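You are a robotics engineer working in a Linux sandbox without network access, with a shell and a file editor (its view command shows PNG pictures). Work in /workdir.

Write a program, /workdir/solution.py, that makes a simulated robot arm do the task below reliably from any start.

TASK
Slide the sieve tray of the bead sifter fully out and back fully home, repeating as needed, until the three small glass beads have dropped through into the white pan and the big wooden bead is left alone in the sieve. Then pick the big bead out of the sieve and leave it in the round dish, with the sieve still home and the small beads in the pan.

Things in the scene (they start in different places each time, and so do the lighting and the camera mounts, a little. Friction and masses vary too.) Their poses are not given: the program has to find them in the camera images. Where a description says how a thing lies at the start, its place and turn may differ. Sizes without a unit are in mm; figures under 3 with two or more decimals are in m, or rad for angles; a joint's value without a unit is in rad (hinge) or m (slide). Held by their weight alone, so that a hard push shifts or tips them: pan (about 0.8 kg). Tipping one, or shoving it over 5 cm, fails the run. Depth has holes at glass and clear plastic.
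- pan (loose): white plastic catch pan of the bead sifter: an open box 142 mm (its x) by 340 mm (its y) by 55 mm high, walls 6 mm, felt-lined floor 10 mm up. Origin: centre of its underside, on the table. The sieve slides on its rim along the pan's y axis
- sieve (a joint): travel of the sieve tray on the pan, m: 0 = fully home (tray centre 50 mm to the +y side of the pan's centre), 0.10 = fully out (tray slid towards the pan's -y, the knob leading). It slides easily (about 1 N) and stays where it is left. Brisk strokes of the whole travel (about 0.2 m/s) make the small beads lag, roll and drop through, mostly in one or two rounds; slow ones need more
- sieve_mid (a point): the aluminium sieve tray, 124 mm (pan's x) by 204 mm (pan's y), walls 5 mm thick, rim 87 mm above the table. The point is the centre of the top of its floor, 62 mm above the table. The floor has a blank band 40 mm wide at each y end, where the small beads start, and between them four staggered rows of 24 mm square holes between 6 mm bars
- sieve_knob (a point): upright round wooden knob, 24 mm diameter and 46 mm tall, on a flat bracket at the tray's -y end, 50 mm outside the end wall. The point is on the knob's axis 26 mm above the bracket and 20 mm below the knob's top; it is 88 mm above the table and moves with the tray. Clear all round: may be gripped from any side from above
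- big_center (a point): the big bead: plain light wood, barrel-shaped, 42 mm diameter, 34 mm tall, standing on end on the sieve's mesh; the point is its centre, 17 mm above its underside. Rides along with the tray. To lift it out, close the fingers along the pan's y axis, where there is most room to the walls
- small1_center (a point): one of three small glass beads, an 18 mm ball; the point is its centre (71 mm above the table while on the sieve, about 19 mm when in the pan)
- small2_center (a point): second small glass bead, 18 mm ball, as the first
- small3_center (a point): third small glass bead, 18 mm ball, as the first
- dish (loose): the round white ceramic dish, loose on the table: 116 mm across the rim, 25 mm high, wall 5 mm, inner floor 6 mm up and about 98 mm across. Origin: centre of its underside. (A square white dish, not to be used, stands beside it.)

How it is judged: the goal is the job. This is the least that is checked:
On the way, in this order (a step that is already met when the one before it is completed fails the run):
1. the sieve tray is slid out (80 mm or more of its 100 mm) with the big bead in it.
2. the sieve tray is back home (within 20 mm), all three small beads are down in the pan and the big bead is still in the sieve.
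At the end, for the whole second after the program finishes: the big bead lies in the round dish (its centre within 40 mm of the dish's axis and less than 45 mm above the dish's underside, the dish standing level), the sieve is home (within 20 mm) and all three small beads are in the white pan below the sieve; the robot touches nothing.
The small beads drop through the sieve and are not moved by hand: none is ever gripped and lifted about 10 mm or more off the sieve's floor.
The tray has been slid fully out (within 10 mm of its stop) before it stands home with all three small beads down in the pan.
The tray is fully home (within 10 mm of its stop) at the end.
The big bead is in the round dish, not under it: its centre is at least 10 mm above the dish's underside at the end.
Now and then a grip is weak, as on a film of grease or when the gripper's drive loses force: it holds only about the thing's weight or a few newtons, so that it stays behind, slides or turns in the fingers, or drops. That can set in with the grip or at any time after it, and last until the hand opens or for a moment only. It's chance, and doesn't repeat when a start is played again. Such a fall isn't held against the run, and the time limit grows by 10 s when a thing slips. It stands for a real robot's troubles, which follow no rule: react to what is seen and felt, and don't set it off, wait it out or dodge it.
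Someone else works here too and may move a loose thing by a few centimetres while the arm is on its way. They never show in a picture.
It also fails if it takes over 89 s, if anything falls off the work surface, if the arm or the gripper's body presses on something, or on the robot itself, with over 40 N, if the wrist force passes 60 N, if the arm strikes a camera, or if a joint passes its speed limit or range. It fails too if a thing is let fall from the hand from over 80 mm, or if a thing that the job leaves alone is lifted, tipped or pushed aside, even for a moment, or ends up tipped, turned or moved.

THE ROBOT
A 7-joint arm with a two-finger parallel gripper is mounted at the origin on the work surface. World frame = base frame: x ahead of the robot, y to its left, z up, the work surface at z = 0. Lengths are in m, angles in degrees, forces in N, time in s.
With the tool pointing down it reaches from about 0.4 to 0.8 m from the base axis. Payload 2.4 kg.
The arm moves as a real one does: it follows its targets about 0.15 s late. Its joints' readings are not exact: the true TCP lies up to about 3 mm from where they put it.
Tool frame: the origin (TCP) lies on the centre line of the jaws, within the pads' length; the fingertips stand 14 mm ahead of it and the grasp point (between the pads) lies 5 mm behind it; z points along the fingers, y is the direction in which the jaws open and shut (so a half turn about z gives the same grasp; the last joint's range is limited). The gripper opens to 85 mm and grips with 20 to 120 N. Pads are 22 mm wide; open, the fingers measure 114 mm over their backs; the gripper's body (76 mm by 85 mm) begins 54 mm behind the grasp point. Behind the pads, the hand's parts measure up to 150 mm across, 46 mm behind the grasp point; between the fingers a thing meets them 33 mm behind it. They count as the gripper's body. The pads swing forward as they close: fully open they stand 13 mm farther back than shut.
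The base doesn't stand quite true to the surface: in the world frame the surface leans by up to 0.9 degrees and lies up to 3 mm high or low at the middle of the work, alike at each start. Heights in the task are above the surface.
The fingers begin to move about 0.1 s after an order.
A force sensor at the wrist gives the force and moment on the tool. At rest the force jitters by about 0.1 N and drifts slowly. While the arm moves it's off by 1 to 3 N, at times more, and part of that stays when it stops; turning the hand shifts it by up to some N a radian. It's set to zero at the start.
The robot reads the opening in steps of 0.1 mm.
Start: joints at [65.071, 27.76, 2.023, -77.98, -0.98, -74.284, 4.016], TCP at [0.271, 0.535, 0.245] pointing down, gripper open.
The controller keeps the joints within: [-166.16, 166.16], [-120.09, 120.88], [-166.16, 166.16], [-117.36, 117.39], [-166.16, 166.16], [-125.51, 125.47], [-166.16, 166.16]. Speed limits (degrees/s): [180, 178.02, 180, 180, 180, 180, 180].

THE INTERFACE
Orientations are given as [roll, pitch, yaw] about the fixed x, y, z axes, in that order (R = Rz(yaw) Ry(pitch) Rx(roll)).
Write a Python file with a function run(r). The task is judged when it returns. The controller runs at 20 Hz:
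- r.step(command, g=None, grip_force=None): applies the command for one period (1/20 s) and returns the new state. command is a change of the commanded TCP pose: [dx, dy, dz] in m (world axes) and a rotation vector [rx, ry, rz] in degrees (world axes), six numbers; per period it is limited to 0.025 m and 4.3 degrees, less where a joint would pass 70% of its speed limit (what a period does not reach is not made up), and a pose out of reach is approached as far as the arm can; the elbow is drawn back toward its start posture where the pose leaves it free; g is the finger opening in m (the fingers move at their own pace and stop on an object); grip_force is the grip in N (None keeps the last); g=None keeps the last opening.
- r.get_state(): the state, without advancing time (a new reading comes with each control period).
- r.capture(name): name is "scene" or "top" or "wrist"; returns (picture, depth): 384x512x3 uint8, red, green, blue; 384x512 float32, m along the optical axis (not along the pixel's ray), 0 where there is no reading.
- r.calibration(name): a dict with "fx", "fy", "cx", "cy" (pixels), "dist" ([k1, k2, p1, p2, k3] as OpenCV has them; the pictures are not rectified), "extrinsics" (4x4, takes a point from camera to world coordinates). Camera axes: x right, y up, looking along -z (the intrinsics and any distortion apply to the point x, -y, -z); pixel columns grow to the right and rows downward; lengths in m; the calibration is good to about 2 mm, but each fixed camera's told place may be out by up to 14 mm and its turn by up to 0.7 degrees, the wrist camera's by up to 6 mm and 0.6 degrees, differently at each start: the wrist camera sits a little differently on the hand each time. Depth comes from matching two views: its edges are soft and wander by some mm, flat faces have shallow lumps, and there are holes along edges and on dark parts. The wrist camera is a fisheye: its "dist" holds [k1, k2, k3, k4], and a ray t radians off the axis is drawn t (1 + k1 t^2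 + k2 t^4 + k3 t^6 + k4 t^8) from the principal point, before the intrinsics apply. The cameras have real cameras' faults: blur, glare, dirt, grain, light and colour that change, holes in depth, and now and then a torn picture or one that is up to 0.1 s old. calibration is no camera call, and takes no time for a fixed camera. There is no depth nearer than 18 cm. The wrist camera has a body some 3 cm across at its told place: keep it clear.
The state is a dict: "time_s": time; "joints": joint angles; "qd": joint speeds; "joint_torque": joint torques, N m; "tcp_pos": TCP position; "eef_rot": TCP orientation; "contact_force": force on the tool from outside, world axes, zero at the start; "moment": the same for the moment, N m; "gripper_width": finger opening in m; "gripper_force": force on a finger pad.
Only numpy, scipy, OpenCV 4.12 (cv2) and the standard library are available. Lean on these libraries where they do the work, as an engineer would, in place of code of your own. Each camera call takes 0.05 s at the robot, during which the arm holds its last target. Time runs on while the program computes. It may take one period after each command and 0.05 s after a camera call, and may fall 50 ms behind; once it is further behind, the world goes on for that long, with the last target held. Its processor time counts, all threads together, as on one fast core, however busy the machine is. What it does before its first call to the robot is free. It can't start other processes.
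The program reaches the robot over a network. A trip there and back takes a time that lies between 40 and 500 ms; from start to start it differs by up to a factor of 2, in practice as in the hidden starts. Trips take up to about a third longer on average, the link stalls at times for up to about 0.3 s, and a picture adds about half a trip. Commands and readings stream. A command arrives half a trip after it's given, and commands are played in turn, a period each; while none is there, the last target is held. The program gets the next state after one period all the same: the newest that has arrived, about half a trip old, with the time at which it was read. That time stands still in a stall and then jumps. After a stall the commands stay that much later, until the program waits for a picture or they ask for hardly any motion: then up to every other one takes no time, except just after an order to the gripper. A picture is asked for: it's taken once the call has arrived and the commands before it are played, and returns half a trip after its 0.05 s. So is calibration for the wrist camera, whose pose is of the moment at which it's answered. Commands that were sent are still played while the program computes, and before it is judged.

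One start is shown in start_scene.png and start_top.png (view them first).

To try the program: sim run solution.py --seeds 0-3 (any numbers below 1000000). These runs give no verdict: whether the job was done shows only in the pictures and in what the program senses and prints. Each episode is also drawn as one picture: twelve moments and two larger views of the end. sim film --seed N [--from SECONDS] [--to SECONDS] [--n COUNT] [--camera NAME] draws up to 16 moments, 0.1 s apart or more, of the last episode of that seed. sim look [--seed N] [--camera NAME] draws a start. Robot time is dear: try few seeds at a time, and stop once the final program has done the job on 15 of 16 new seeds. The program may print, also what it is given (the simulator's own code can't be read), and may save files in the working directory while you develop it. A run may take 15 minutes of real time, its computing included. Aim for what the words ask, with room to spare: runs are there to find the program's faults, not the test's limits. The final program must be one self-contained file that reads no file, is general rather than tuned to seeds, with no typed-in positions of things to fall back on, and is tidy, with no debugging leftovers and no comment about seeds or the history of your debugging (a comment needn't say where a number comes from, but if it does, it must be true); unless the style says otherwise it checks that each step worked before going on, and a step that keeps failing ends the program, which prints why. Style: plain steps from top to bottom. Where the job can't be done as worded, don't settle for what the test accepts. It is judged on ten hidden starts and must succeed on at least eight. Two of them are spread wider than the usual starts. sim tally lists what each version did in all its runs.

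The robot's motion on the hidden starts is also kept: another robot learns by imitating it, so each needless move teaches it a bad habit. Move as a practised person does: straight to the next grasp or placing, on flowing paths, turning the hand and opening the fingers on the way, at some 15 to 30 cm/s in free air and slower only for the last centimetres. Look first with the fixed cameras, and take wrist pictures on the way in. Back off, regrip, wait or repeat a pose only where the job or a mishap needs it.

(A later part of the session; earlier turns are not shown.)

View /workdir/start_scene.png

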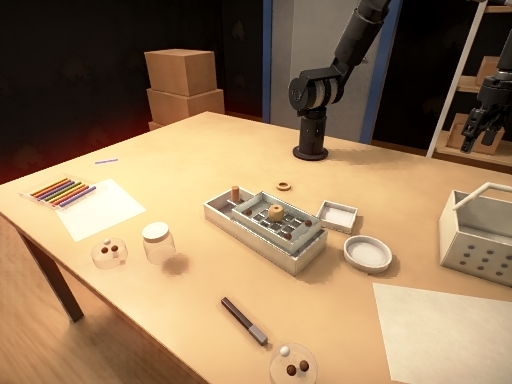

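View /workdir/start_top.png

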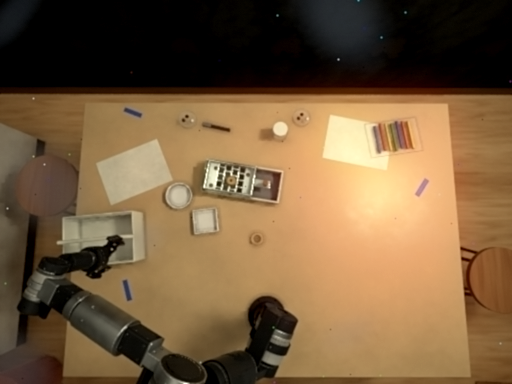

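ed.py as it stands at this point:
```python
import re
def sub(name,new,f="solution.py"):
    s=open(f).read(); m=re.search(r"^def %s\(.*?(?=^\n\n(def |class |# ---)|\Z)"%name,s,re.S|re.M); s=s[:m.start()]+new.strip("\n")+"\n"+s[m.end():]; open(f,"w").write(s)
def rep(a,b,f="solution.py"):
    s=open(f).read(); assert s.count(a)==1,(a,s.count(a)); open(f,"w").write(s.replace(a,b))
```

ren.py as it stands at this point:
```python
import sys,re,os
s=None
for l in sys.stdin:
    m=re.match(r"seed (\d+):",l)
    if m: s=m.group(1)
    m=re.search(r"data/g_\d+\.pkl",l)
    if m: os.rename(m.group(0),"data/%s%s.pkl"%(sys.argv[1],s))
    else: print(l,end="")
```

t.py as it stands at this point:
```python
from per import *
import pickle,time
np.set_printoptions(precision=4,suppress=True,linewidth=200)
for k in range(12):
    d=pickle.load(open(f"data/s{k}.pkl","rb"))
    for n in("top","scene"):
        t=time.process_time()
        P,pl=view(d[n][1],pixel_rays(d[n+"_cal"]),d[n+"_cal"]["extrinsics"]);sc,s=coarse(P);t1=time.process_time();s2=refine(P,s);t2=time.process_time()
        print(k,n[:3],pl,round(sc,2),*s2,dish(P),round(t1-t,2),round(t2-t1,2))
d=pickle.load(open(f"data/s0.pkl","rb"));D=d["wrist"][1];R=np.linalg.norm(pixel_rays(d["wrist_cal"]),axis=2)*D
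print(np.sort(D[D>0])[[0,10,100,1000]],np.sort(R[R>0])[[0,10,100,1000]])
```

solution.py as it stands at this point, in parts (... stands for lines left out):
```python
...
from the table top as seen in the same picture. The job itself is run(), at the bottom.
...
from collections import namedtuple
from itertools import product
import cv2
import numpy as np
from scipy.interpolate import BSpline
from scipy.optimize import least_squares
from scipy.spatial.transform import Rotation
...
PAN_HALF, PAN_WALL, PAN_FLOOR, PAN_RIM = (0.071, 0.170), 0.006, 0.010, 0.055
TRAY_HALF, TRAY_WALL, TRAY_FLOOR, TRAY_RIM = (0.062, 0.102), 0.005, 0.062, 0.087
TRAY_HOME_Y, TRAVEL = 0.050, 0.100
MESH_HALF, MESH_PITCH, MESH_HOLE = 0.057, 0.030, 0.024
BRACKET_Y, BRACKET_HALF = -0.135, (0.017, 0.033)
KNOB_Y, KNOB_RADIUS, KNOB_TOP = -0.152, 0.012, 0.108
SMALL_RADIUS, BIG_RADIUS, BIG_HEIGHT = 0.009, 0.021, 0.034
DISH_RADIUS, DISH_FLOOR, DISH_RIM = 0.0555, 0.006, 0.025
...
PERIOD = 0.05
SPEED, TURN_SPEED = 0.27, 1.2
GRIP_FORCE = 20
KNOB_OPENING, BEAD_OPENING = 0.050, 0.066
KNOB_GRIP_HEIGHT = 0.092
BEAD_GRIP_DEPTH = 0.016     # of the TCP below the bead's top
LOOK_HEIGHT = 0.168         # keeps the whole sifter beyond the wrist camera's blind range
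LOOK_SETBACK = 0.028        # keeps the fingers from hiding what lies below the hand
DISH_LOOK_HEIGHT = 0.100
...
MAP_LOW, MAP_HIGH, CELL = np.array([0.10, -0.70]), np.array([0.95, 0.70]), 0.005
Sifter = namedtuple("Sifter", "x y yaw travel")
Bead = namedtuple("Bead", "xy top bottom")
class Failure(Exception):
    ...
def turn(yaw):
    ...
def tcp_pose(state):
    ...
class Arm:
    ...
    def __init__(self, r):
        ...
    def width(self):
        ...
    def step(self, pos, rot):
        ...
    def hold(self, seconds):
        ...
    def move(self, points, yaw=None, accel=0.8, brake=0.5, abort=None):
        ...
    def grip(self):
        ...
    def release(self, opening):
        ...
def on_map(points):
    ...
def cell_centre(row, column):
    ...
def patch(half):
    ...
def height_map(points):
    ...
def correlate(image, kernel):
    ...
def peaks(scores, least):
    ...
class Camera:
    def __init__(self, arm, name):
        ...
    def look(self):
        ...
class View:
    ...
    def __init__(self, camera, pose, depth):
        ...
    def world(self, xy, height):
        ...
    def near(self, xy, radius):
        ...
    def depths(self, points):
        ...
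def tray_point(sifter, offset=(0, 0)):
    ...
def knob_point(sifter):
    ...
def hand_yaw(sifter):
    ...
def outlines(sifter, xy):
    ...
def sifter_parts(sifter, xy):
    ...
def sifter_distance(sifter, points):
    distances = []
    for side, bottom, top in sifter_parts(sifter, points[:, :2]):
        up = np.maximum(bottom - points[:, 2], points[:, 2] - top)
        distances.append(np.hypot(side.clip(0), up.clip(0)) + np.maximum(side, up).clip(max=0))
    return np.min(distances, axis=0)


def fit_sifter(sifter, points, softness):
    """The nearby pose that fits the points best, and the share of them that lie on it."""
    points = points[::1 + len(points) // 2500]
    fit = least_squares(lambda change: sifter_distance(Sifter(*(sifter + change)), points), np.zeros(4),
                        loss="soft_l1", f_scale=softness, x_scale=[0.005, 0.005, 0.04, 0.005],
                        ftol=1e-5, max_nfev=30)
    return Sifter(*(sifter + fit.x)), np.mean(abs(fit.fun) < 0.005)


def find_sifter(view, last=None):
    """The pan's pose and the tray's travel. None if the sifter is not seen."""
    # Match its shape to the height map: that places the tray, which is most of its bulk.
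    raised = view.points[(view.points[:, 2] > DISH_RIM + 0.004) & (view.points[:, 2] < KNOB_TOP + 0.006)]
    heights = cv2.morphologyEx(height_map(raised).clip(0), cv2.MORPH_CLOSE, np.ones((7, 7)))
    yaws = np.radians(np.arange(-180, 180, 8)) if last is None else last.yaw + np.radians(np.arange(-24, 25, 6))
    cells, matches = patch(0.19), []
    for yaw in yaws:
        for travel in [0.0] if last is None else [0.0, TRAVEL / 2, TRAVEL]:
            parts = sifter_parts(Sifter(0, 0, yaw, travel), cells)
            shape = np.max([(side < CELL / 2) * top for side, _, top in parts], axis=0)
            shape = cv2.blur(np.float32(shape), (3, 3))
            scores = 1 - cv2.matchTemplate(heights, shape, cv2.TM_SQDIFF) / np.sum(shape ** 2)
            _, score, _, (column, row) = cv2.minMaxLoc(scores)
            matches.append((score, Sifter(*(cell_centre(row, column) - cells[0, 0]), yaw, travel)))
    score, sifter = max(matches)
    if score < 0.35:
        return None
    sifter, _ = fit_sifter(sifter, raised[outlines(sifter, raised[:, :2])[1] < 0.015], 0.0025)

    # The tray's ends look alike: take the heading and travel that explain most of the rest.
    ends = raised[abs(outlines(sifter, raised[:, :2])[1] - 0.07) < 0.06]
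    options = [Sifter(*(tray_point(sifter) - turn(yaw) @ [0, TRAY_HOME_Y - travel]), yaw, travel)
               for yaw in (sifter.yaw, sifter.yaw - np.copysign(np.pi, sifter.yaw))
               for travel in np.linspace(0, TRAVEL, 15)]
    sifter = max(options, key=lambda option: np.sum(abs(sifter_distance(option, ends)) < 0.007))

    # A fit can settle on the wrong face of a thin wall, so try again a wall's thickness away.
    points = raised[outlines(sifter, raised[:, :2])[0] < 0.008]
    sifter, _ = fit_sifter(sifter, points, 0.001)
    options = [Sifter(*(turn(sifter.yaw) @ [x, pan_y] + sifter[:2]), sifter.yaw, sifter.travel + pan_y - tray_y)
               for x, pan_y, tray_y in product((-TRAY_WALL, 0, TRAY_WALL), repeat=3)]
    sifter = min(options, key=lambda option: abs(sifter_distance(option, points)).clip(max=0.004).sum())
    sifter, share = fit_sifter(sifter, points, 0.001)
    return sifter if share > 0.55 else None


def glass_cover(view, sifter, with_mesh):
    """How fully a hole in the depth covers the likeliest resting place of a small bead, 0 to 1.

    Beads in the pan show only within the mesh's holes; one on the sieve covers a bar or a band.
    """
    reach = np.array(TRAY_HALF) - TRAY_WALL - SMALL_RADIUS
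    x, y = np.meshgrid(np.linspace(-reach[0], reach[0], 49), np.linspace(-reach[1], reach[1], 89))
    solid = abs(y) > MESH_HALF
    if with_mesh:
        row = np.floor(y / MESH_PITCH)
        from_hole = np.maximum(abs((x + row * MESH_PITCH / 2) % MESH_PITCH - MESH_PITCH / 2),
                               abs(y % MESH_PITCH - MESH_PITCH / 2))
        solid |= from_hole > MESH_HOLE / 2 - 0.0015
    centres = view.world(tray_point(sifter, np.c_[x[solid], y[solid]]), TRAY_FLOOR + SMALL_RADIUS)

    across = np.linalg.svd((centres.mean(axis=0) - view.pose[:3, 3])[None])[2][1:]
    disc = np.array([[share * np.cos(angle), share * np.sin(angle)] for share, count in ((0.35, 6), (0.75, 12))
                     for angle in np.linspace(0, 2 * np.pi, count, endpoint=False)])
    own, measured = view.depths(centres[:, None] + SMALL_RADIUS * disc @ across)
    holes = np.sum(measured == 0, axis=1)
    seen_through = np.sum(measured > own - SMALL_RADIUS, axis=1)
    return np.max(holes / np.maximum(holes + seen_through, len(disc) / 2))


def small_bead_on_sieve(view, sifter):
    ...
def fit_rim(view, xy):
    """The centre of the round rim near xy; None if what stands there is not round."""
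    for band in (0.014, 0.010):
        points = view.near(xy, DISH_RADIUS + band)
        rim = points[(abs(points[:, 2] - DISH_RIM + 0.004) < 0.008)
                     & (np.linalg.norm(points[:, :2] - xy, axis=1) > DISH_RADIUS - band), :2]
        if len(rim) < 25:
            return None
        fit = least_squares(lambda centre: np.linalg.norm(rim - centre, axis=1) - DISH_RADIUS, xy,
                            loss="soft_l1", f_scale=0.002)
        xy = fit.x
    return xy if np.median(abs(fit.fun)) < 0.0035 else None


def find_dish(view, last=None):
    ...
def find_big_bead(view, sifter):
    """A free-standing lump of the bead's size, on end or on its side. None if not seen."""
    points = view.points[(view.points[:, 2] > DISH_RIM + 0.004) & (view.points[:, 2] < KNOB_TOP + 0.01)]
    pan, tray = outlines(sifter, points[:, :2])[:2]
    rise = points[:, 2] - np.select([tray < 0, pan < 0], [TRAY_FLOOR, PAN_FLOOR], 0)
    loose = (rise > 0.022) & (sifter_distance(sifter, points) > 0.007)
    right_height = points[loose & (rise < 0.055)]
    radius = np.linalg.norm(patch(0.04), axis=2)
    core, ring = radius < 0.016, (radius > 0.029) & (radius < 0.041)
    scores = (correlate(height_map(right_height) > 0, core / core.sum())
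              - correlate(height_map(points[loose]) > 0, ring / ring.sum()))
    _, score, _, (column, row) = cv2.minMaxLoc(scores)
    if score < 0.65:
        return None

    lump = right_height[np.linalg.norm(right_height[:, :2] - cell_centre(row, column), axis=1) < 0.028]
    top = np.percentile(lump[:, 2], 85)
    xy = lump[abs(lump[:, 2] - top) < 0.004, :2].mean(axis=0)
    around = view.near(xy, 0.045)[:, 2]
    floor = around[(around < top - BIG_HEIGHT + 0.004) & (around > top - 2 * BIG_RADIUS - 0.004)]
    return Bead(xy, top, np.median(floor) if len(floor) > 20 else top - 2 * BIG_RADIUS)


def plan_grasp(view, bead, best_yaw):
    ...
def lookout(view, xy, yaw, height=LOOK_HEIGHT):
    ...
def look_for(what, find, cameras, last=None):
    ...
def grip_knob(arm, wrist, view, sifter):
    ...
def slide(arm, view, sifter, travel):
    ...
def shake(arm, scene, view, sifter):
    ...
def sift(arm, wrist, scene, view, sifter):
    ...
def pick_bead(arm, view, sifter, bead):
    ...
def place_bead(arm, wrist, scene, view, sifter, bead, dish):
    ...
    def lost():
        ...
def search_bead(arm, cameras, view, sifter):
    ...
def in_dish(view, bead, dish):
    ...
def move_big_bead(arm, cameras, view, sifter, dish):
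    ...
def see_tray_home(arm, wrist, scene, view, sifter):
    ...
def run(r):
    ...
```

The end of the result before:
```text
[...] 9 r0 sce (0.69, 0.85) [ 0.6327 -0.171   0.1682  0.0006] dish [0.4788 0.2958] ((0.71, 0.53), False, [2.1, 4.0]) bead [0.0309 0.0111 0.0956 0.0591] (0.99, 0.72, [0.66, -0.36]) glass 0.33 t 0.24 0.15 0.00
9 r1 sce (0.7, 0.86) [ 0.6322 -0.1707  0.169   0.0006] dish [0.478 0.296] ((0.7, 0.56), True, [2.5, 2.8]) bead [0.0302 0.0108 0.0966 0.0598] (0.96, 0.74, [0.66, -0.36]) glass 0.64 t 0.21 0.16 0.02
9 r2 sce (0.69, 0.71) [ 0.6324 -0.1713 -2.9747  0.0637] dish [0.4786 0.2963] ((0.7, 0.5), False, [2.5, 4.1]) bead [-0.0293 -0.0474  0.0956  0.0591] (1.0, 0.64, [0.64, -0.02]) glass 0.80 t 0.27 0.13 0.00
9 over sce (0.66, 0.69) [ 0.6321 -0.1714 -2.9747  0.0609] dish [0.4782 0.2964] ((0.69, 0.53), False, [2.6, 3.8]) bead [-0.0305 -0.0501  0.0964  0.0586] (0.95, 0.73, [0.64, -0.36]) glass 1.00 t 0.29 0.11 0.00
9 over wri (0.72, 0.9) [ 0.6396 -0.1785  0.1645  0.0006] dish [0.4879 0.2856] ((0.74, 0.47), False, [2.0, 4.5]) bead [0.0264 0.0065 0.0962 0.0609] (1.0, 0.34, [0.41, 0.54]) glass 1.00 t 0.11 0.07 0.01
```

```bash
cd /workdir; cat > e3.py <<'E'
from ed import *
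rep('''    sifter, _ = fit_sifter(sifter, raised[outlines(sifter, raised[:, :2])[1] < 0.015], 0.0025)
''','''    walls = raised[(raised[:, 2] > TRAY_FLOOR + 0.01) & (outlines(sifter, raised[:, :2])[0] < 0.02)]
    sifter = best_of([shifted(sifter, 0, y, y) for y in np.linspace(-0.06, 0.06, 21)], walls, 0.010)
    sifter, _ = fit_sifter(sifter, raised[outlines(sifter, raised[:, :2])[1] < 0.015], 0.0025)
''')
rep("    sifter = max(options, key=lambda option: np.sum(abs(sifter_distance(option, ends)) < 0.007))","    sifter = best_of(options, ends, 0.010)")
rep('''    options = [Sifter(*(turn(sifter.yaw) @ [x, pan_y] + sifter[:2]), sifter.yaw, sifter.travel + pan_y - tray_y)
               for x, pan_y, tray_y in product((-TRAY_WALL, 0, TRAY_WALL), repeat=3)]
    sifter = min(options, key=lambda option: abs(sifter_distance(option, points)).clip(max=0.004).sum())
    sifter, share = fit_sifter(sifter, points, 0.001)
''','''    options = [shifted(sifter, *shift) for shift in product((-TRAY_WALL, 0, TRAY_WALL), repeat=3)]
    sifter, share = fit_sifter(best_of(options, points, 0.004), points, 0.001)
''')
rep('''def fit_sifter(''','''def shifted(sifter, x, pan_y, tray_y):
    """The sifter moved along its own axes, the pan and the tray each by their own y."""
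    return Sifter(*(turn(sifter.yaw) @ [x, pan_y] + sifter[:2]), sifter.yaw, sifter.travel + pan_y - tray_y)


def best_of(sifters, points, tolerance):
    return min(sifters, key=lambda sifter: abs(sifter_distance(sifter, points)).clip(max=tolerance).sum())


def fit_sifter(''')
rep("    return xy if np.median(abs(fit.fun)) < 0.0035 else None","""    squareness = 2 * abs(np.mean(fit.fun * np.exp(4j * np.arctan2(*(rim - xy).T))))
    return xy if squareness < 0.003 and np.median(abs(fit.fun)) < 0.004 else None""")
rep("if score < 0.65:","if score < 0.77:")
rep("len(disc) / 2","0.75 * len(disc)")
E
python3 e3.py
cat > mkdev.py <<'E'
import sys
s=open("solution.py").read()
s=s.replace("    return xy if squareness","    LOG('   rim',round(squareness*1e3,1),round(np.median(abs(fit.fun))*1e3,1),len(rim))\n    return xy if squareness")
s+='''
import pickle,time
np.set_printoptions(precision=4,suppress=True,linewidth=200,legacy="1.25")
REC=dict(steps=[],views=[]);RR=[None]
def LOG(*a): print("%.1f"%RR[0].get_state()["time_s"],*a)
def fmt(o):
    if isinstance(o,Sifter): return np.array(o)
    if isinstance(o,Bead): return np.r_[o.xy,o.top,o.bottom]
    return o
def wrap(n):
    f=globals()[n]
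    def g(*a,**k):
        o=f(*a,**k);LOG(n,a[0].camera.name if isinstance(a[0],View) else "",fmt(o));return o
    globals()[n]=g
for n in "find_sifter find_dish find_big_bead glass_cover plan_grasp shake sag".split():
    if n in globals(): wrap(n)
_look=Camera.look
def look(c):
    v=_look(c);REC["views"].append(dict(n=c.name,D=v.depth,E=v.pose@np.diag([1,-1,-1,1]),im=RR[0].im,st=RR[0].get_state(),cal=RR[0].cal[c.name],table=v.table));return v
Camera.look=look
_grip=Arm.grip
def grip(a):
    w=_grip(a);LOG("grip",round(w,4),a.pos);return w
Arm.grip=grip
class W:
    def __init__(s,r): s.r=r;s.cal={};s.get_state=r.get_state
    def step(s,c,g=None,f=None):
        st=s.r.step(c,g,f);REC["steps"].append((c,g,st));return st
    def capture(s,n):
        o=s.r.capture(n);s.im=o[0];return o
    def calibration(s,n): s.cal[n]=s.r.calibration(n);return s.cal[n]
_run=run
def run(r):
    RR[0]=W(r)
    try: _run(RR[0])
    finally:
        f="data/g_%d.pkl"%int(time.time()*1e6); print(f); pickle.dump(REC,open(f,"wb"))
'''
for a in sys.argv[1:]: s+=open(a).read()
open("dev.py","w").write(s)
E
python3 off.py | sed 's/dish.*bead/ /' | cut -c1-170 | grep sce; python3 mkdev.py; sim run dev.py --seeds 0-3 | python3 ren.py r
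```

```text
0 sce (0.77, 0.83) [ 0.5121 -0.0602 -0.298   0.008 ]   [0.0112 0.0049 0.097  0.0575] (0.99, 0.64, [0.43, -0.18]) glass 1.00 t 0.29 0.11 0.01
1 sce (0.71, 0.87) [0.6427 0.0178 0.2694 0.0052]   [-0.0053  0.0021  0.0946  0.057 ] (1.0, 0.43, [0.71, -0.05]) glass 1.00 t 0.32 0.09 0.01
2 sce (0.73, 0.86) [ 0.5617  0.0081 -0.2484  0.0066]   [-0.0037  0.0069  0.0945  0.0575] (0.97, 0.58, [0.55, -0.18]) glass 1.00 t 0.29 0.12 0.01
3 sce (0.74, 0.85) [ 0.5711 -0.0052  0.0514  0.0014]   [0.0172 0.0082 0.0973 0.0585] (0.99, 0.45, [0.86, -0.18]) glass 1.00 t 0.24 0.15 0.01
4 sce (0.69, 0.65) [ 0.6364 -0.1296  2.8891  0.0522]   [-0.0273 -0.0465  0.0966  0.0583] (0.97, 0.6, [0.64, -0.33]) glass 1.00 t 0.33 0.08 0.00
5 sce (0.8, 0.87) [ 0.5119 -0.0691 -0.1231 -0.001 ]   [0.0257 0.0044 0.0963 0.059 ] (0.97, 0.46, [0.3, 0.65]) glass 1.00 t 0.22 0.16 0.00
6 sce (0.78, 0.85) [ 0.4525  0.0127 -0.066   0.01  ]   [0.0225 0.0149 0.0984 0.0619] (1.0, 0.67, [0.49, -0.13]) glass 1.00 t 0.26 0.14 0.00
7 sce (0.76, 0.86) [ 0.551   0.0784 -0.1758  0.003 ]   [0.0058 0.0043 0.0953 0.0573] (1.0, 0.63, [0.49, -0.02]) glass 1.00 t 0.29 0.11 0.01
8 sce (0.74, 0.88) [0.6022 0.1147 0.1682 0.0096]   [0.022  0.0069 0.0965 0.061 ] (0.99, 0.62, [0.48, 0.25]) glass 1.00 t 0.24 0.15 0.00
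9 sce (0.77, 0.86) [ 0.6334 -0.1745  0.1669  0.0079]   [0.0299 0.0102 0.0959 0.0593] (0.96, 0.63, [0.61, -0.3]) glass 1.00 t 0.22 0.16 0.00
10 sce (0.8, 0.84) [ 0.5439 -0.1602 -0.2164  0.0057]   [0.0174 0.0104 0.095  0.0583] (0.96, 0.67, [0.54, -0.36]) glass 1.00 t 0.24 0.15 0.00
11 sce (0.83, 0.85) [ 0.518   0.0342 -0.2796  0.0006]   [-0.0139  0.0057  0.0943  0.0562] (0.99, 0.59, [0.49, -0.16]) glass 1.00 t 0.26 0.13 0.00
7 start sce (0.72, 0.86) [ 0.551   0.0794 -0.1723  0.004 ]   [0.006  0.0035 0.0946 0.0574] (1.0, 0.62, [0.49, -0.02]) glass 1.00 t 0.33 0.08 0.01
7 r0 sce (0.76, 0.86) [ 0.5509  0.0802 -0.1652 -0.0004]   [0.006  0.0032 0.095  0.058 ] (1.0, 0.5, [0.51, -0.11]) glass 0.74 t 0.29 0.12 0.01
7 r1 sce (0.78, 0.86) [ 0.5513  0.0805 -0.1676  0.0005]   [0.005  0.0028 0.0946 0.0577] (1.0, 0.49, [0.51, -0.11]) glass 0.44 t 0.26 0.14 0.00
7 r2 sce (0.77, 0.85) [ 0.5513  0.0812 -0.1679  0.0004]   [0.0055 0.0029 0.0948 0.0581] (1.0, 0.47, [0.49, -0.03]) glass 0.67 t 0.25 0.13 0.00
7 over sce (0.71, 0.87) [ 0.5513  0.0807 -0.1689  0.0007]   [0.0054 0.0028 0.0946 0.0569] (1.0, 0.41, [0.85, -0.18]) glass 0.56 t 0.22 0.16 0.01
8 start sce (0.73, 0.87) [0.6024 0.1131 0.1679 0.0085]   [0.0223 0.007  0.0968 0.06  ] (0.99, 0.51, [0.67, -0.01]) glass 1.00 t 0.32 0.09 0.00
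8 r0 sce (0.75, 0.86) [0.6017 0.115  0.1719 0.0005]   [0.0213 0.0065 0.0967 0.0607] (0.99, 0.53, [0.57, 0.02]) glass 0.44 t 0.24 0.15 0.00
8 r1 sce (0.79, 0.87) [ 0.6018  0.1148  0.1697 -0.0001]   [0.0211 0.0068 0.0958 0.0603] (0.98, 0.52, [0.57, 0.01]) glass 0.30 t 0.29 0.12 0.00
8 r2 sce (0.74, 0.87) [ 0.6017  0.1151  0.1713 -0.0005]   [0.0203 0.0058 0.096  0.0607] (0.96, 0.52, [0.68, -0.01]) glass 0.25 t 0.24 0.14 0.00
8 over sce (0.65, 0.88) [0.6021 0.1151 0.1727 0.    ]   [0.0209 0.0056 0.0967 0.06  ] (1.0, 0.61, [0.67, -0.0]) glass 0.28 t 0.26 0.13 0.01
9 start sce (0.73, 0.87) [ 0.6332 -0.1741  0.1679  0.0083]   [0.0294 0.0107 0.0962 0.0595] (0.96, 0.41, [0.85, -0.18]) glass 1.00 t 0.30 0.10 0.00
9 r0 sce (0.69, 0.84) [ 0.6326 -0.1711  0.1681  0.0003]   [0.031  0.0108 0.0956 0.0591] (0.99, 0.72, [0.66, -0.36]) glass 0.28 t 0.23 0.15 0.00
9 r1 sce (0.7, 0.86) [ 0.6322 -0.1707  0.169   0.0006]   [0.0302 0.0108 0.0966 0.0598] (0.96, 0.74, [0.66, -0.36]) glass 0.52 t 0.21 0.17 0.00
9 r2 sce (0.69, 0.84) [ 0.6326 -0.171   0.1703  0.0007]   [0.0293 0.0114 0.0956 0.0591] (1.0, 0.52, [0.71, -0.31]) glass 0.67 t 0.22 0.16 0.00
9 over sce (0.74, 0.87) [ 0.632  -0.1704  0.1674  0.0018]   [0.0305 0.0119 0.0964 0.0586] (0.95, 0.73, [0.64, -0.36]) glass 0.44 t 0.24 0.14 0.00
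seed 0: ran (28.34 s, 0.7 s of it while the program computed)
  peaks (forces smoothed over 0.04 s; joint_speed as a share of its limit): {'wrist_N': 13.08, 'joint_speed': 0.21}
  printed:
    1.0 find_sifter top [ 0.5223 -0.0563 -0.282   0.0091]
    1.7    rim 0.3 1.8 554
    1.7 find_dish scene [0.5777 0.4134]
    5.9 find_sifter wrist [ 0.5132 -0.0581 -0.2898  0.008 ]
    7.4 grip 0.0232 [ 0.4818 -0.1635  0.095 ]
    9.6 find_sifter scene [ 0.509  -0.0594 -0.2926 -0.0005]
    9.6 glass_cover scene 0.5
    9.6 shake  True
    12.0 find_sifter wrist [ 0.5122 -0.0571 -0.2916  0.0006]
    12.0 glass_cover wrist 0.3888888888888889
    12.1 find_sifter wrist [ 0.5122 -0.0571 -0.2916  0.0006]
    12.1 find_big_bead wrist [ 0.5386 -0.0146  0.0965  0.0613]
    12.1    rim 0.5 1.6 231
    12.1 find_dish wrist [0.577  0.4139]
    12.1 plan_grasp wrist (-0.29161354528404093, 0.066)
    13.7 grip 0.041 [ 0.5386 -0.0146  0.0807]
    16.2 find_sifter wrist [ 0.5124 -0.0589 -0.2898 -0.0005]
    16.2 find_big_bead wrist [ 0.5388 -0.0123  0.0963  0.0613]
    18.2 find_sifter wrist [ 0.5122 -0.0585 -0.2902 -0.0001]
    18.2 find_big_bead wrist [ 0.538  -0.0156  0.0964  0.0613]
    18.2    rim 0.2 1.2 248
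    The big bead is not in the dish yet
    18.2    rim 0.2 1.2 248
    18.2 find_dish wrist [0.5775 0.4134]
    18.2 plan_grasp wrist (-0.29161354528404093, 0.066)
    19.8 grip 0.041 [ 0.538  -0.0156  0.0813]
    23.0    rim 0.2 2.1 559
    23.0 find_dish wrist [0.5789 0.4155]
    26.1 find_sifter wrist [ 0.5504  0.0599 -0.2607  0.1063]
    26.1 find_big_bead wrist [0.5792 0.4148 0.0404 0.0058]
    26.1    rim 0.2 2.3 706
    26.8 find_sifter scene [ 0.5128 -0.0607 -0.3021 -0.0003]
    Done: the sieve is clear and home, and the big bead is in the round dish
seed 1: ran (19.26 s, 0.58 s of it while the program computed)
  peaks (forces smoothed over 0.04 s; joint_speed as a share of its limit): {'wrist_N': 9.14, 'joint_speed': 0.16}
  printed:
    0.8 find_sifter top [0.6254 0.0351 0.2934 0.0042]
    1.2    rim 0.7 2.2 462
    1.2 find_dish scene [0.6007 0.284 ]
    5.2 find_sifter wrist [0.6315 0.0194 0.268  0.0021]
    6.5 grip 0.0232 [ 0.6591 -0.081   0.0903]
    8.5 find_sifter scene [0.6422 0.0203 0.2711 0.0009]
    8.5 glass_cover scene 0.6111111111111112
    8.5 shake  True
    10.7 find_sifter wrist [ 0.6302  0.0232  0.264  -0.0001]
    10.7 glass_cover wrist 0.5
    10.8 find_sifter wrist [ 0.6302  0.0232  0.264  -0.0001]
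    10.8 find_big_bead wrist [0.6096 0.0672 0.0968 0.0616]
    10.8    rim 0.3 1.9 421
    10.8 find_dish wrist [0.5885 0.2862]
    10.8 plan_grasp wrist (0.26398717631527235, 0.066)
    12.2 grip 0.041 [0.6096 0.0672 0.0789]
    14.4    rim 0.2 2.0 546
    14.4 find_dish wrist [0.5894 0.2869]
    17.2 find_sifter wrist [0.6359 0.0239 0.2626 0.0004]
    17.2 find_big_bead wrist [0.5881 0.2917 0.0405 0.0059]
    17.2    rim 0.1 2.3 723
    17.8 find_sifter scene [0.6415 0.021  0.2674 0.0007]
    Done: the sieve is clear and home, and the big bead is in the round dish
seed 2: ran (26.26 s, 0.7 s of it while the program computed)
  peaks (forces smoothed over 0.04 s; joint_speed as a share of its limit): {'wrist_N': 12.88, 'joint_speed': 0.18}; upsets: ['dish was moved 19 mm at 20.5 s']
  printed:
    0.7 find_sifter top [ 0.5734  0.0039 -0.2272  0.0044]
    1.1    rim 0.7 2.5 313
    1.1 find_dish scene [0.4683 0.2708]
    4.9 find_sifter wrist [ 0.5608  0.0013 -0.2515  0.0068]
    6.3 grip 0.0232 [ 0.5337 -0.1042  0.0931]
    8.3 find_sifter scene [ 0.5658  0.0235 -0.2434  0.0161]
    8.3 glass_cover scene 0.5
    8.3 shake  True
    10.5 find_sifter wrist [ 0.5628  0.016  -0.2527  0.015 ]
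    10.5 glass_cover wrist 0.5
    Not sifted yet: the tray is not home
    12.3 find_sifter wrist [ 0.5635  0.0154 -0.2524  0.0158]
    13.6 grip 0.0232 [ 0.534  -0.0987  0.0923]
    15.6 find_sifter scene [ 0.5612  0.024  -0.2454  0.0009]
    15.6 glass_cover scene 0.5555555555555556
    15.6 shake  True
    17.8 find_sifter wrist [ 0.5628  0.017  -0.2528  0.001 ]
    17.8 glass_cover wrist 0.4444444444444444
    17.9 find_sifter wrist [ 0.5628  0.017  -0.2528  0.001 ]
    17.9 find_big_bead wrist [0.5737 0.0688 0.096  0.0609]
    17.9    rim 0.4 1.6 244
    17.9 find_dish wrist [0.4686 0.2594]
    17.9 plan_grasp wrist (-0.2527707785891773, 0.066)
    19.3 grip 0.0413 [0.5737 0.0688 0.0794]
    21.6    rim 0.6 2.5 662
    21.6 find_dish wrist [0.4848 0.253 ]
    24.3 find_sifter wrist None
    24.3 find_big_bead wrist [0.4846 0.2531 0.0401 0.0058]
    24.3    rim 0.1 2.5 685
    24.8 find_sifter scene [ 0.5615  0.0245 -0.2424  0.0017]
    Done: the sieve is clear and home, and the big bead is in the round dish
seed 3: ran (20.03 s, 0.57 s of it while the program computed)
  peaks (forces smoothed over 0.04 s; joint_speed as a share of its limit): {'wrist_N': 8.9, 'joint_speed': 0.17}; upsets: ['dish was moved 25 mm at 2.3 s']
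  printed:
    0.8 find_sifter top [ 0.5718 -0.0164  0.054   0.0001]
    1.3    rim 0.0 1.8 469
    1.3 find_dish scene [0.5011 0.3997]
    5.2 find_sifter wrist [ 0.5698 -0.0072  0.046   0.0004]
    6.6 grip 0.0232 [ 0.5745 -0.1095  0.093 ]
    8.6 find_sifter scene [ 0.5761 -0.0042  0.052   0.0006]
    8.6 glass_cover scene 0.37037037037037035
    8.6 shake  True
    10.8 find_sifter wrist [ 0.5688 -0.0069  0.044  -0.0005]
    10.8 glass_cover wrist 0.375
    10.9 find_sifter wrist [ 0.5688 -0.0069  0.044  -0.0006]
    10.9 find_big_bead wrist [0.5804 0.0462 0.0968 0.0613]
    10.9    rim 0.0 1.5 268
    10.9 find_dish wrist [0.4882 0.4193]
    10.9 plan_grasp wrist (0.043954458922530915, 0.066)
    12.4 grip 0.041 [0.5804 0.0462 0.0804]
    15.2    rim 0.3 2.0 526
    15.2 find_dish wrist [0.4886 0.4188]
    18.0 find_sifter wrist [ 0.569  -0.008   3.1825  0.0998]
    18.0 find_big_bead wrist [0.4883 0.4197 0.0404 0.0057]
    18.0    rim 0.1 2.1 698
    18.6 find_sifter scene [ 0.5764 -0.0034  0.0525  0.0011]
    Done: the sieve is clear and home, and the big bead is in the round dish
seed 0 drawn, picture: /workdir/pics/film_19_0.png
seed 1 drawn, picture: /workdir/pics/film_19_1.png
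seed 2 drawn, picture: /workdir/pics/film_19_2.png
seed 3 drawn, picture: /workdir/pics/film_19_3.png
4 run
```

View /workdir/pics/film_19_2.png

```bash
cd /workdir; cat > st.py <<'E'
import pickle,sys,numpy as np
np.set_printoptions(precision=4,suppress=True,linewidth=200)
R=pickle.load(open(f"data/{sys.argv[1]}.pkl","rb"))
for c,g,s in R["steps"]:
    if float(sys.argv[2])<s["time_s"]<float(sys.argv[3]): print("%.2f"%s["time_s"],s["tcp_pos"],s["contact_force"].round(1),g and round(g,3),round(s["gripper_width"],4),round(s["gripper_force"],1))
E
python3 st.py r2 6 9.1; echo; python3 st.py r0 13.5 15.2; echo; python3 st.py r0 7.1 9.7 | awk 'NR%2'; echo;  python3 st.py r0 24 25.3
```

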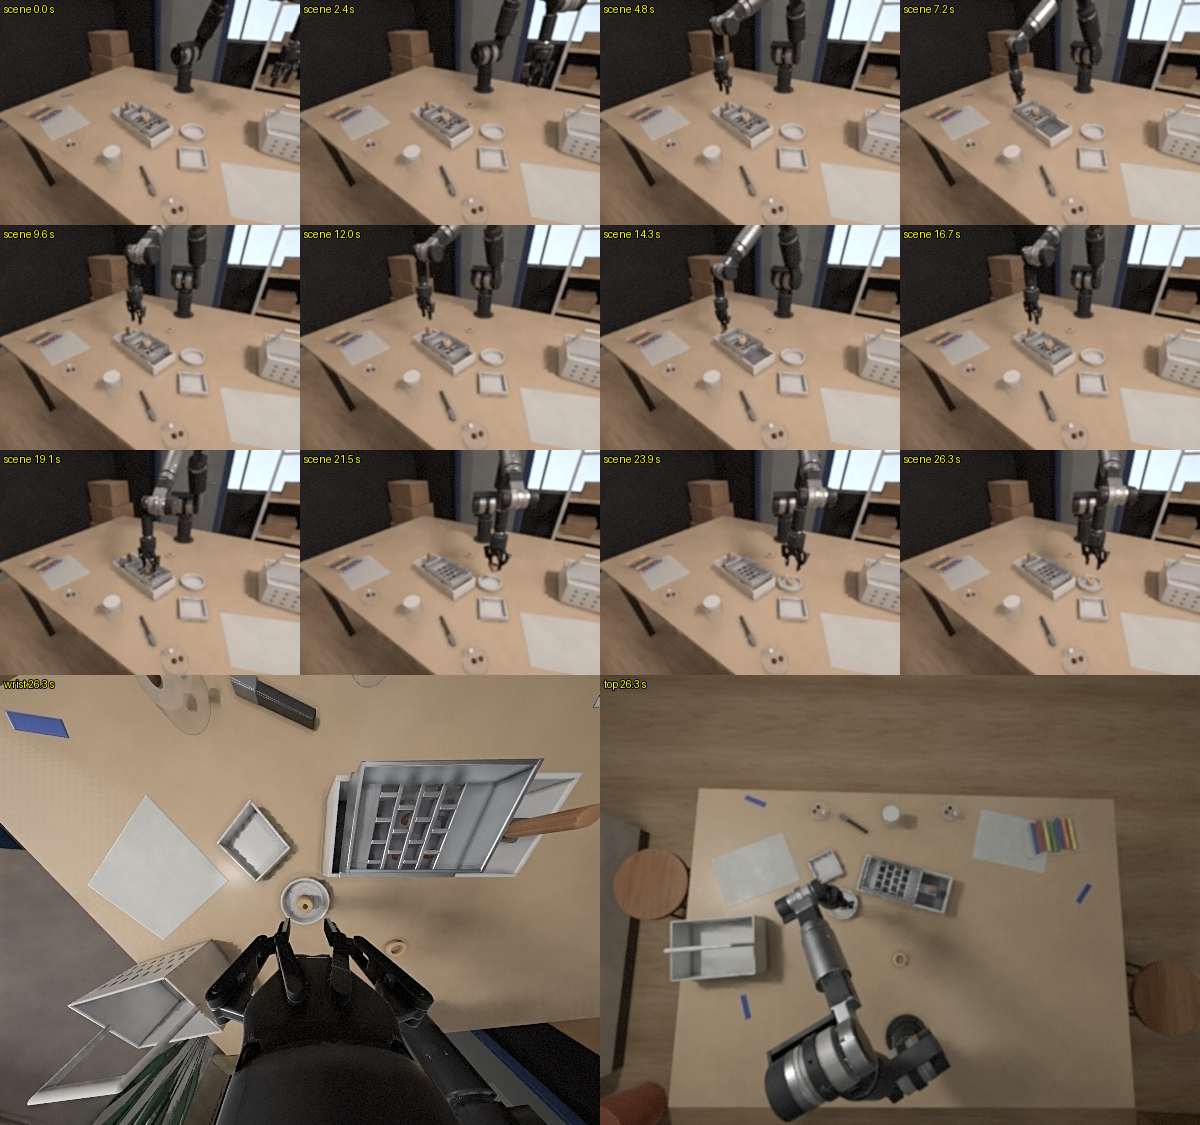

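```text
6.04 [ 0.5334 -0.1041  0.098 ] [-1.1 -0.1 -0.2] 0.0 0.05 0.0
6.08 [ 0.5335 -0.1039  0.0965] [-1.3 -0.4 -0. ] 0.0 0.05 0.0
6.13 [ 0.5337 -0.1039  0.0951] [-1.  -0.5 -0.3] 0.0 0.0485 0.0
6.19 [ 0.5338 -0.1041  0.0944] [-1.  -0.5 -0. ] 0.0 0.0404 0.0
6.23 [ 0.5338 -0.1041  0.094 ] [-0.8 -0.7 -0. ] 0.0 0.0342 0.0
6.29 [ 0.5338 -0.1041  0.0935] [-0.7  0.   1.7] 0.0 0.0255 1.8
6.33 [ 0.5338 -0.1041  0.0935] [-2.3 -0.8  5.3] 0.0 0.0232 22.4
6.39 [ 0.5338 -0.1041  0.0936] [-1.3 -0.6  1.8] 0.0 0.0232 22.0
6.44 [ 0.5338 -0.1041  0.0935] [-1.1 -0.4  2. ] 0.0 0.0232 22.1
6.48 [ 0.5338 -0.1041  0.0936] [-1.  -0.6  1.5] 0.0 0.0232 22.0
6.53 [ 0.5338 -0.1041  0.0936] [-0.8 -0.6  1.3] 0.0 0.0232 22.0
6.58 [ 0.5338 -0.1041  0.0936] [-0.8 -0.7  0.9] 0.0 0.0232 22.0
6.63 [ 0.5338 -0.1041  0.0936] [-0.8 -0.6  0.7] 0.0 0.0232 22.0
6.68 [ 0.5338 -0.1041  0.0936] [-0.7 -0.1  0.5] 0.0 0.0232 22.0
6.73 [ 0.5337 -0.1044  0.0936] [-0.2  0.8  0.7] 0.0 0.0232 22.0
6.78 [ 0.5334 -0.1058  0.0936] [-0.1  1.6  0.5] 0.0 0.0232 22.0
6.83 [ 0.5324 -0.1095  0.0936] [0.1 2.3 0.8] 0.0 0.0232 22.0
6.88 [ 0.5307 -0.1162  0.0937] [0.3 2.3 0.6] 0.0 0.0232 22.0
6.92 [ 0.5292 -0.1223  0.0937] [-0.3  1.9  0.2] 0.0 0.0232 21.9
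6.97 [ 0.5265 -0.133   0.0938] [ 0.1  1.6 -1.4] 0.0 0.0232 21.8
7.03 [ 0.5224 -0.149   0.0939] [1.1 1.3 1.2] 0.0 0.0232 22.0
7.09 [ 0.5184 -0.1633  0.094 ] [0.4 0.1 0.5] 0.0 0.0232 21.9
7.12 [ 0.5163 -0.1709  0.0941] [ 0.6 -0.2 -3. ] 0.0 0.0232 21.6
7.17 [ 0.5132 -0.1805  0.0942] [-0.7 -0.8 -5.1] 0.0 0.0232 21.4
7.23 [ 0.5106 -0.1885  0.0942] [-1.7 -1.7 -4.9] 0.0 0.0232 21.4
7.29 [ 0.5096 -0.1923  0.0944] [-1.8 -2.3 -4.6] 0.0 0.0232 21.4
7.34 [ 0.5099 -0.1923  0.0943] [-2.4 -2.6 -4.6] 0.0 0.0232 21.4
7.38 [ 0.5106 -0.1909  0.0942] [-2.9 -2.8 -2.2] 0.0 0.0232 21.6
7.42 [ 0.5121 -0.1873  0.0942] [-1.8 -4.  -4.6] 0.0 0.0232 21.4
7.47 [ 0.5148 -0.1782  0.0942] [-1.6 -3.8 -4.3] 0.0 0.0232 21.4
7.54 [ 0.5186 -0.1641  0.094 ] [-1.6 -2.2 -3.6] 0.0 0.0232 21.5
7.58 [ 0.5212 -0.1544  0.094 ] [-0.8 -2.6 -3. ] 0.0 0.0232 21.5
7.64 [ 0.5249 -0.1404  0.0939] [-1.  -2.1 -3.5] 0.0 0.0232 21.5
7.67 [ 0.527  -0.1325  0.0938] [-0.6 -2.  -3.3] 0.0 0.0232 21.5
7.73 [ 0.5304 -0.1195  0.0937] [-1.3 -0.9 -3.6] 0.0 0.0232 21.6
7.78 [ 0.5327 -0.1102  0.0936] [-1.7 -0.3 -2.2] 0.0 0.0232 21.8
8.36 [ 0.5355 -0.0974  0.0936] [-0.6 -0.7 -3.5] 0.05 0.0232 21.6
8.42 [ 0.5355 -0.0974  0.0936] [-0.5 -0.7 -3.4] 0.05 0.0232 21.6
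8.47 [ 0.5355 -0.0974  0.0936] [-0.4 -0.6 -3.5] 0.05 0.0232 21.6
8.53 [ 0.5355 -0.0974  0.0936] [-0.4 -0.6 -3.7] 0.05 0.0232 21.6
8.57 [ 0.5355 -0.0974  0.0936] [-0.4 -0.5 -3.7] 0.05 0.0232 21.6
8.62 [ 0.5355 -0.0974  0.0936] [-0.5 -0.6 -3.7] 0.05 0.0232 21.6
8.67 [ 0.5355 -0.0974  0.0936] [-0.5 -0.3 -3.6] 0.05 0.0232 21.6
8.72 [ 0.5355 -0.0975  0.0937] [-0.7 -0.8 -0. ] 0.05 0.0292 0.0
8.76 [ 0.5356 -0.0976  0.0939] [-0.8 -0.8  0.1] 0.05 0.034 0.0
8.82 [ 0.5358 -0.0977  0.0941] [-0.6 -1.   0.2] 0.05 0.0428 0.0
8.87 [ 0.5358 -0.0977  0.0941] [-0.8 -0.8  0.2] 0.05 0.0493 0.0
8.92 [ 0.5359 -0.0977  0.0944] [-1.  -0.9 -0.4] 0.05 0.05 0.0
8.97 [ 0.5356 -0.0976  0.0955] [-0.4 -0.8 -0.5] 0.05 0.05 0.0
9.03 [ 0.5344 -0.0975  0.0977] [-1.5 -1.1 -1. ] 0.05 0.05 0.0
9.07 [ 0.5337 -0.0974  0.1011] [-1.1 -0.8 -1.1] 0.05 0.05 0.0

13.53 [ 0.539  -0.0146  0.0828] [ 2.6 -3.2 -0.4] 0.0 0.0647 0.0
13.56 [ 0.539  -0.0146  0.0824] [ 2.7 -3.4 -0.3] 0.0 0.0602 0.0
13.61 [ 0.5392 -0.0146  0.0822] [ 2.9 -3.4 -0. ] 0.0 0.0528 0.0
13.65 [ 0.5392 -0.0145  0.0821] [ 2.8 -3.5 -0.2] 0.0 0.0466 0.0
13.72 [ 0.5393 -0.0146  0.0821] [ 2.5 -3.3  8. ] 0.0 0.041 21.0
13.78 [ 0.5393 -0.0146  0.0821] [ 2.3 -3.3  7.7] 0.0 0.041 21.0
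13.82 [ 0.5393 -0.0146  0.0821] [ 2.  -3.4  8.5] 0.0 0.041 21.0
13.87 [ 0.5393 -0.0146  0.0821] [ 1.6 -3.5  9.3] 0.0 0.041 21.1
13.90 [ 0.5393 -0.0145  0.0819] [ 2.9 -3.8  1.1] 0.0 0.041 21.5
13.94 [ 0.5393 -0.0145  0.0818] [ 3.  -3.8  2. ] 0.0 0.041 21.4
13.98 [ 0.5391 -0.0144  0.0817] [ 2.9 -3.6  0.6] 0.0 0.0414 5.1
14.07 [ 0.5388 -0.0142  0.0814] [ 2.8 -3.3  0.1] 0.0 0.0416 1.5
14.12 [ 0.5387 -0.0142  0.0813] [ 2.9 -3.4  0.2] 0.0 0.0416 1.4
14.17 [ 0.5387 -0.0143  0.0813] [ 2.8 -3.1  0.2] 0.0 0.0416 1.3
14.22 [ 0.5387 -0.0143  0.0813] [ 2.8 -3.3  0.1] 0.0 0.0416 1.3
14.28 [ 0.5387 -0.0144  0.0813] [ 2.8 -3.4 -0.3] 0.0 0.0416 1.3
14.32 [ 0.5385 -0.0145  0.0816] [ 3.1 -3.3 -0.4] 0.0 0.0416 1.3
14.33 [ 0.5382 -0.0145  0.082 ] [ 3.1 -3.4 -0.5] 0.0 0.0416 1.3
14.42 [ 0.5366 -0.0146  0.0866] [ 2.9 -3.6 -1.3] 0.0 0.0416 1.0
14.47 [ 0.5366 -0.0146  0.0925] [ 3.1 -3.5 -0.7] 0.0 0.0416 0.7
14.51 [ 0.537  -0.0146  0.099 ] [ 2.9 -3.6  0.1] 0.0 0.0411 0.0
14.56 [ 0.5375 -0.0145  0.1086] [ 3.  -3.9 -0.7] 0.0 0.034 0.0
14.61 [ 0.5383 -0.0132  0.1189] [ 2.9 -5.2  0.6] 0.0 0.026 0.0
14.66 [ 0.5395 -0.0086  0.1282] [ 2.3 -5.2  0.6] 0.0 0.0181 0.0
14.72 [0.5411 0.0015 0.1361] [ 2.7 -5.1  0.8] 0.053 0.0086 0.0
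14.78 [0.5425 0.0152 0.1409] [ 3.2 -4.2  1.5] 0.053 0.0006 0.0
14.82 [0.5435 0.0281 0.1435] [ 2.  -3.5  0.4] 0.053 0.0 0.0
14.87 [0.5443 0.0391 0.1453] [ 2.4 -4.2 -0.9] 0.053 0.0 0.0
14.93 [0.5457 0.0546 0.1475] [ 2.8 -4.3 -0.4] 0.053 0.0 0.0
14.97 [0.547 0.068 0.149] [ 2.4 -3.2 -0. ] 0.053 0.0 0.0
15.02 [0.548  0.0791 0.1498] [ 2.4 -4.4 -0.8] 0.053 0.0 0.0
15.05 [0.5488 0.088  0.1504] [ 2.4 -4.3  0.7] 0.053 0.0 0.0
15.10 [0.55   0.1013 0.1511] [ 2.5 -2.7  0.7] 0.053 0.0 0.0
15.16 [0.5514 0.1169 0.1516] [ 2.2 -2.8 -0.2] 0.053 0.0 0.0
15.19 [0.5521 0.1252 0.1519] [ 3.8 -1.8  0.6] 0.053 0.0 0.0

7.14 [ 0.4816 -0.1633  0.0986] [ 2.8 -3.2  0.2] 0.0 0.05 0.0
7.23 [ 0.4818 -0.1633  0.0966] [ 3.1 -3.1 -0.1] 0.0 0.0441 0.0
7.35 [ 0.4818 -0.1634  0.0954] [ 3.1 -3.5 -0.1] 0.0 0.0268 0.0
7.44 [ 0.4818 -0.1635  0.0954] [ 2.4 -3.5 -0.1] 0.0 0.0232 21.7
7.54 [ 0.4818 -0.1635  0.0954] [ 2.9 -3.4 -0.2] 0.0 0.0232 21.8
7.64 [ 0.4818 -0.1635  0.0954] [ 3.  -3.6 -0.9] 0.0 0.0232 21.7
7.75 [ 0.4818 -0.1635  0.0954] [ 3.1 -3.7 -1.6] 0.0 0.0232 21.6
7.85 [ 0.4818 -0.1635  0.0954] [ 3.2 -3.8 -2.1] 0.0 0.0232 21.6
7.93 [ 0.4818 -0.1635  0.0954] [ 3.7 -2.2 -1.9] 0.0 0.0232 21.6
8.03 [ 0.4809 -0.1666  0.0954] [ 2.8 -0.6 -1.1] 0.0 0.0232 21.8
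8.13 [ 0.4765 -0.1813  0.0955] [ 3.7 -1.5 -0.2] 0.0 0.0232 21.9
8.25 [ 0.4686 -0.207   0.0957] [ 3.7 -2.5 -2.7] 0.0 0.0232 21.6
8.31 [ 0.4644 -0.2208  0.0958] [ 3.  -2.9 -2. ] 0.0 0.0232 21.6
8.43 [ 0.4574 -0.244   0.096 ] [ 2.6 -4.7 -0.7] 0.0 0.0232 21.6
8.54 [ 0.4557 -0.2496  0.096 ] [ 0.9 -5.4  5. ] 0.0 0.0232 22.1
8.64 [ 0.458  -0.2425  0.0959] [-0.1 -7.1  5.1] 0.0 0.0232 22.1
8.72 [ 0.462  -0.2292  0.0958] [ 0.1 -5.5  5.5] 0.0 0.0232 22.1
8.83 [ 0.4701 -0.2024  0.0957] [ 0.3 -4.4  1.5] 0.0 0.0232 21.9

24.03 [0.5786 0.4155 0.0544] [ 2.5 -3.4 -1.1] 0.0 0.041 21.2
24.06 [0.5786 0.4155 0.0516] [ 2.6 -3.3 -1.4] 0.0 0.041 21.2
24.06 [0.5786 0.4155 0.0516] [ 2.6 -3.3 -1.4] 0.053 0.041 21.2
24.06 [0.5786 0.4155 0.0516] [ 2.6 -3.3 -1.4] 0.053 0.041 21.2
24.06 [0.5786 0.4155 0.0516] [ 2.6 -3.3 -1.4] 0.053 0.041 21.2
24.06 [0.5786 0.4155 0.0516] [ 2.6 -3.3 -1.4] 0.053 0.041 21.2
24.34 [0.5789 0.4155 0.0306] [ 2.9 -4.  -0.2] 0.053 0.041 21.2
24.38 [0.5789 0.4155 0.0291] [ 2.7 -3.7 -0.6] 0.053 0.041 21.2
24.43 [0.579  0.4155 0.0279] [ 2.9 -3.8 -0.3] 0.053 0.041 21.2
24.48 [0.579  0.4155 0.0269] [ 2.6 -3.6 -0.7] 0.053 0.041 21.2
24.52 [0.579  0.4156 0.0267] [ 2.6 -3.6 -0.4] 0.053 0.041 21.2
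24.57 [0.5791 0.4156 0.0266] [ 2.8 -3.4 -0.4] 0.053 0.041 21.2
24.64 [0.5792 0.4157 0.0264] [ 2.7 -3.3 -0.3] 0.053 0.041 21.2
24.67 [0.5792 0.4157 0.0262] [ 2.5 -3.2 -0.3] 0.053 0.041 21.2
24.70 [0.5792 0.4157 0.026 ] [ 2.5 -3.3 -0.5] 0.053 0.041 21.2
24.77 [0.5792 0.4155 0.0255] [ 2.4 -3.5 -0.4] 0.053 0.0414 5.9
24.82 [0.5792 0.4155 0.0254] [ 2.6 -3.3 -0. ] 0.053 0.0493 0.0
24.88 [0.5792 0.4154 0.0253] [ 2.5 -3.3  0.1] 0.053 0.0528 0.0
24.93 [0.5792 0.4154 0.0253] [ 2.5 -3.2 -0. ] 0.053 0.053 0.0
24.98 [0.5793 0.4153 0.0253] [ 2.6 -3.4  0.1] 0.053 0.053 0.0
25.00 [0.5793 0.4153 0.0253] [ 2.7 -3.3 -0.1] 0.053 0.053 0.0
25.09 [0.5779 0.4145 0.0273] [ 2.8 -3.2 -1.4] 0.053 0.053 0.0
25.12 [0.5775 0.4142 0.0297] [ 2.4 -3.8 -1.3] 0.053 0.053 0.0
25.19 [0.5776 0.4141 0.038 ] [ 2.8 -4.1 -1.1] 0.053 0.053 0.0
25.23 [0.578  0.4142 0.0453] [ 3.5 -4.8 -0.5] 0.053 0.053 0.0
25.27 [0.5784 0.4143 0.052 ] [ 3.  -4.5 -0.5] 0.053 0.053 0.0
```

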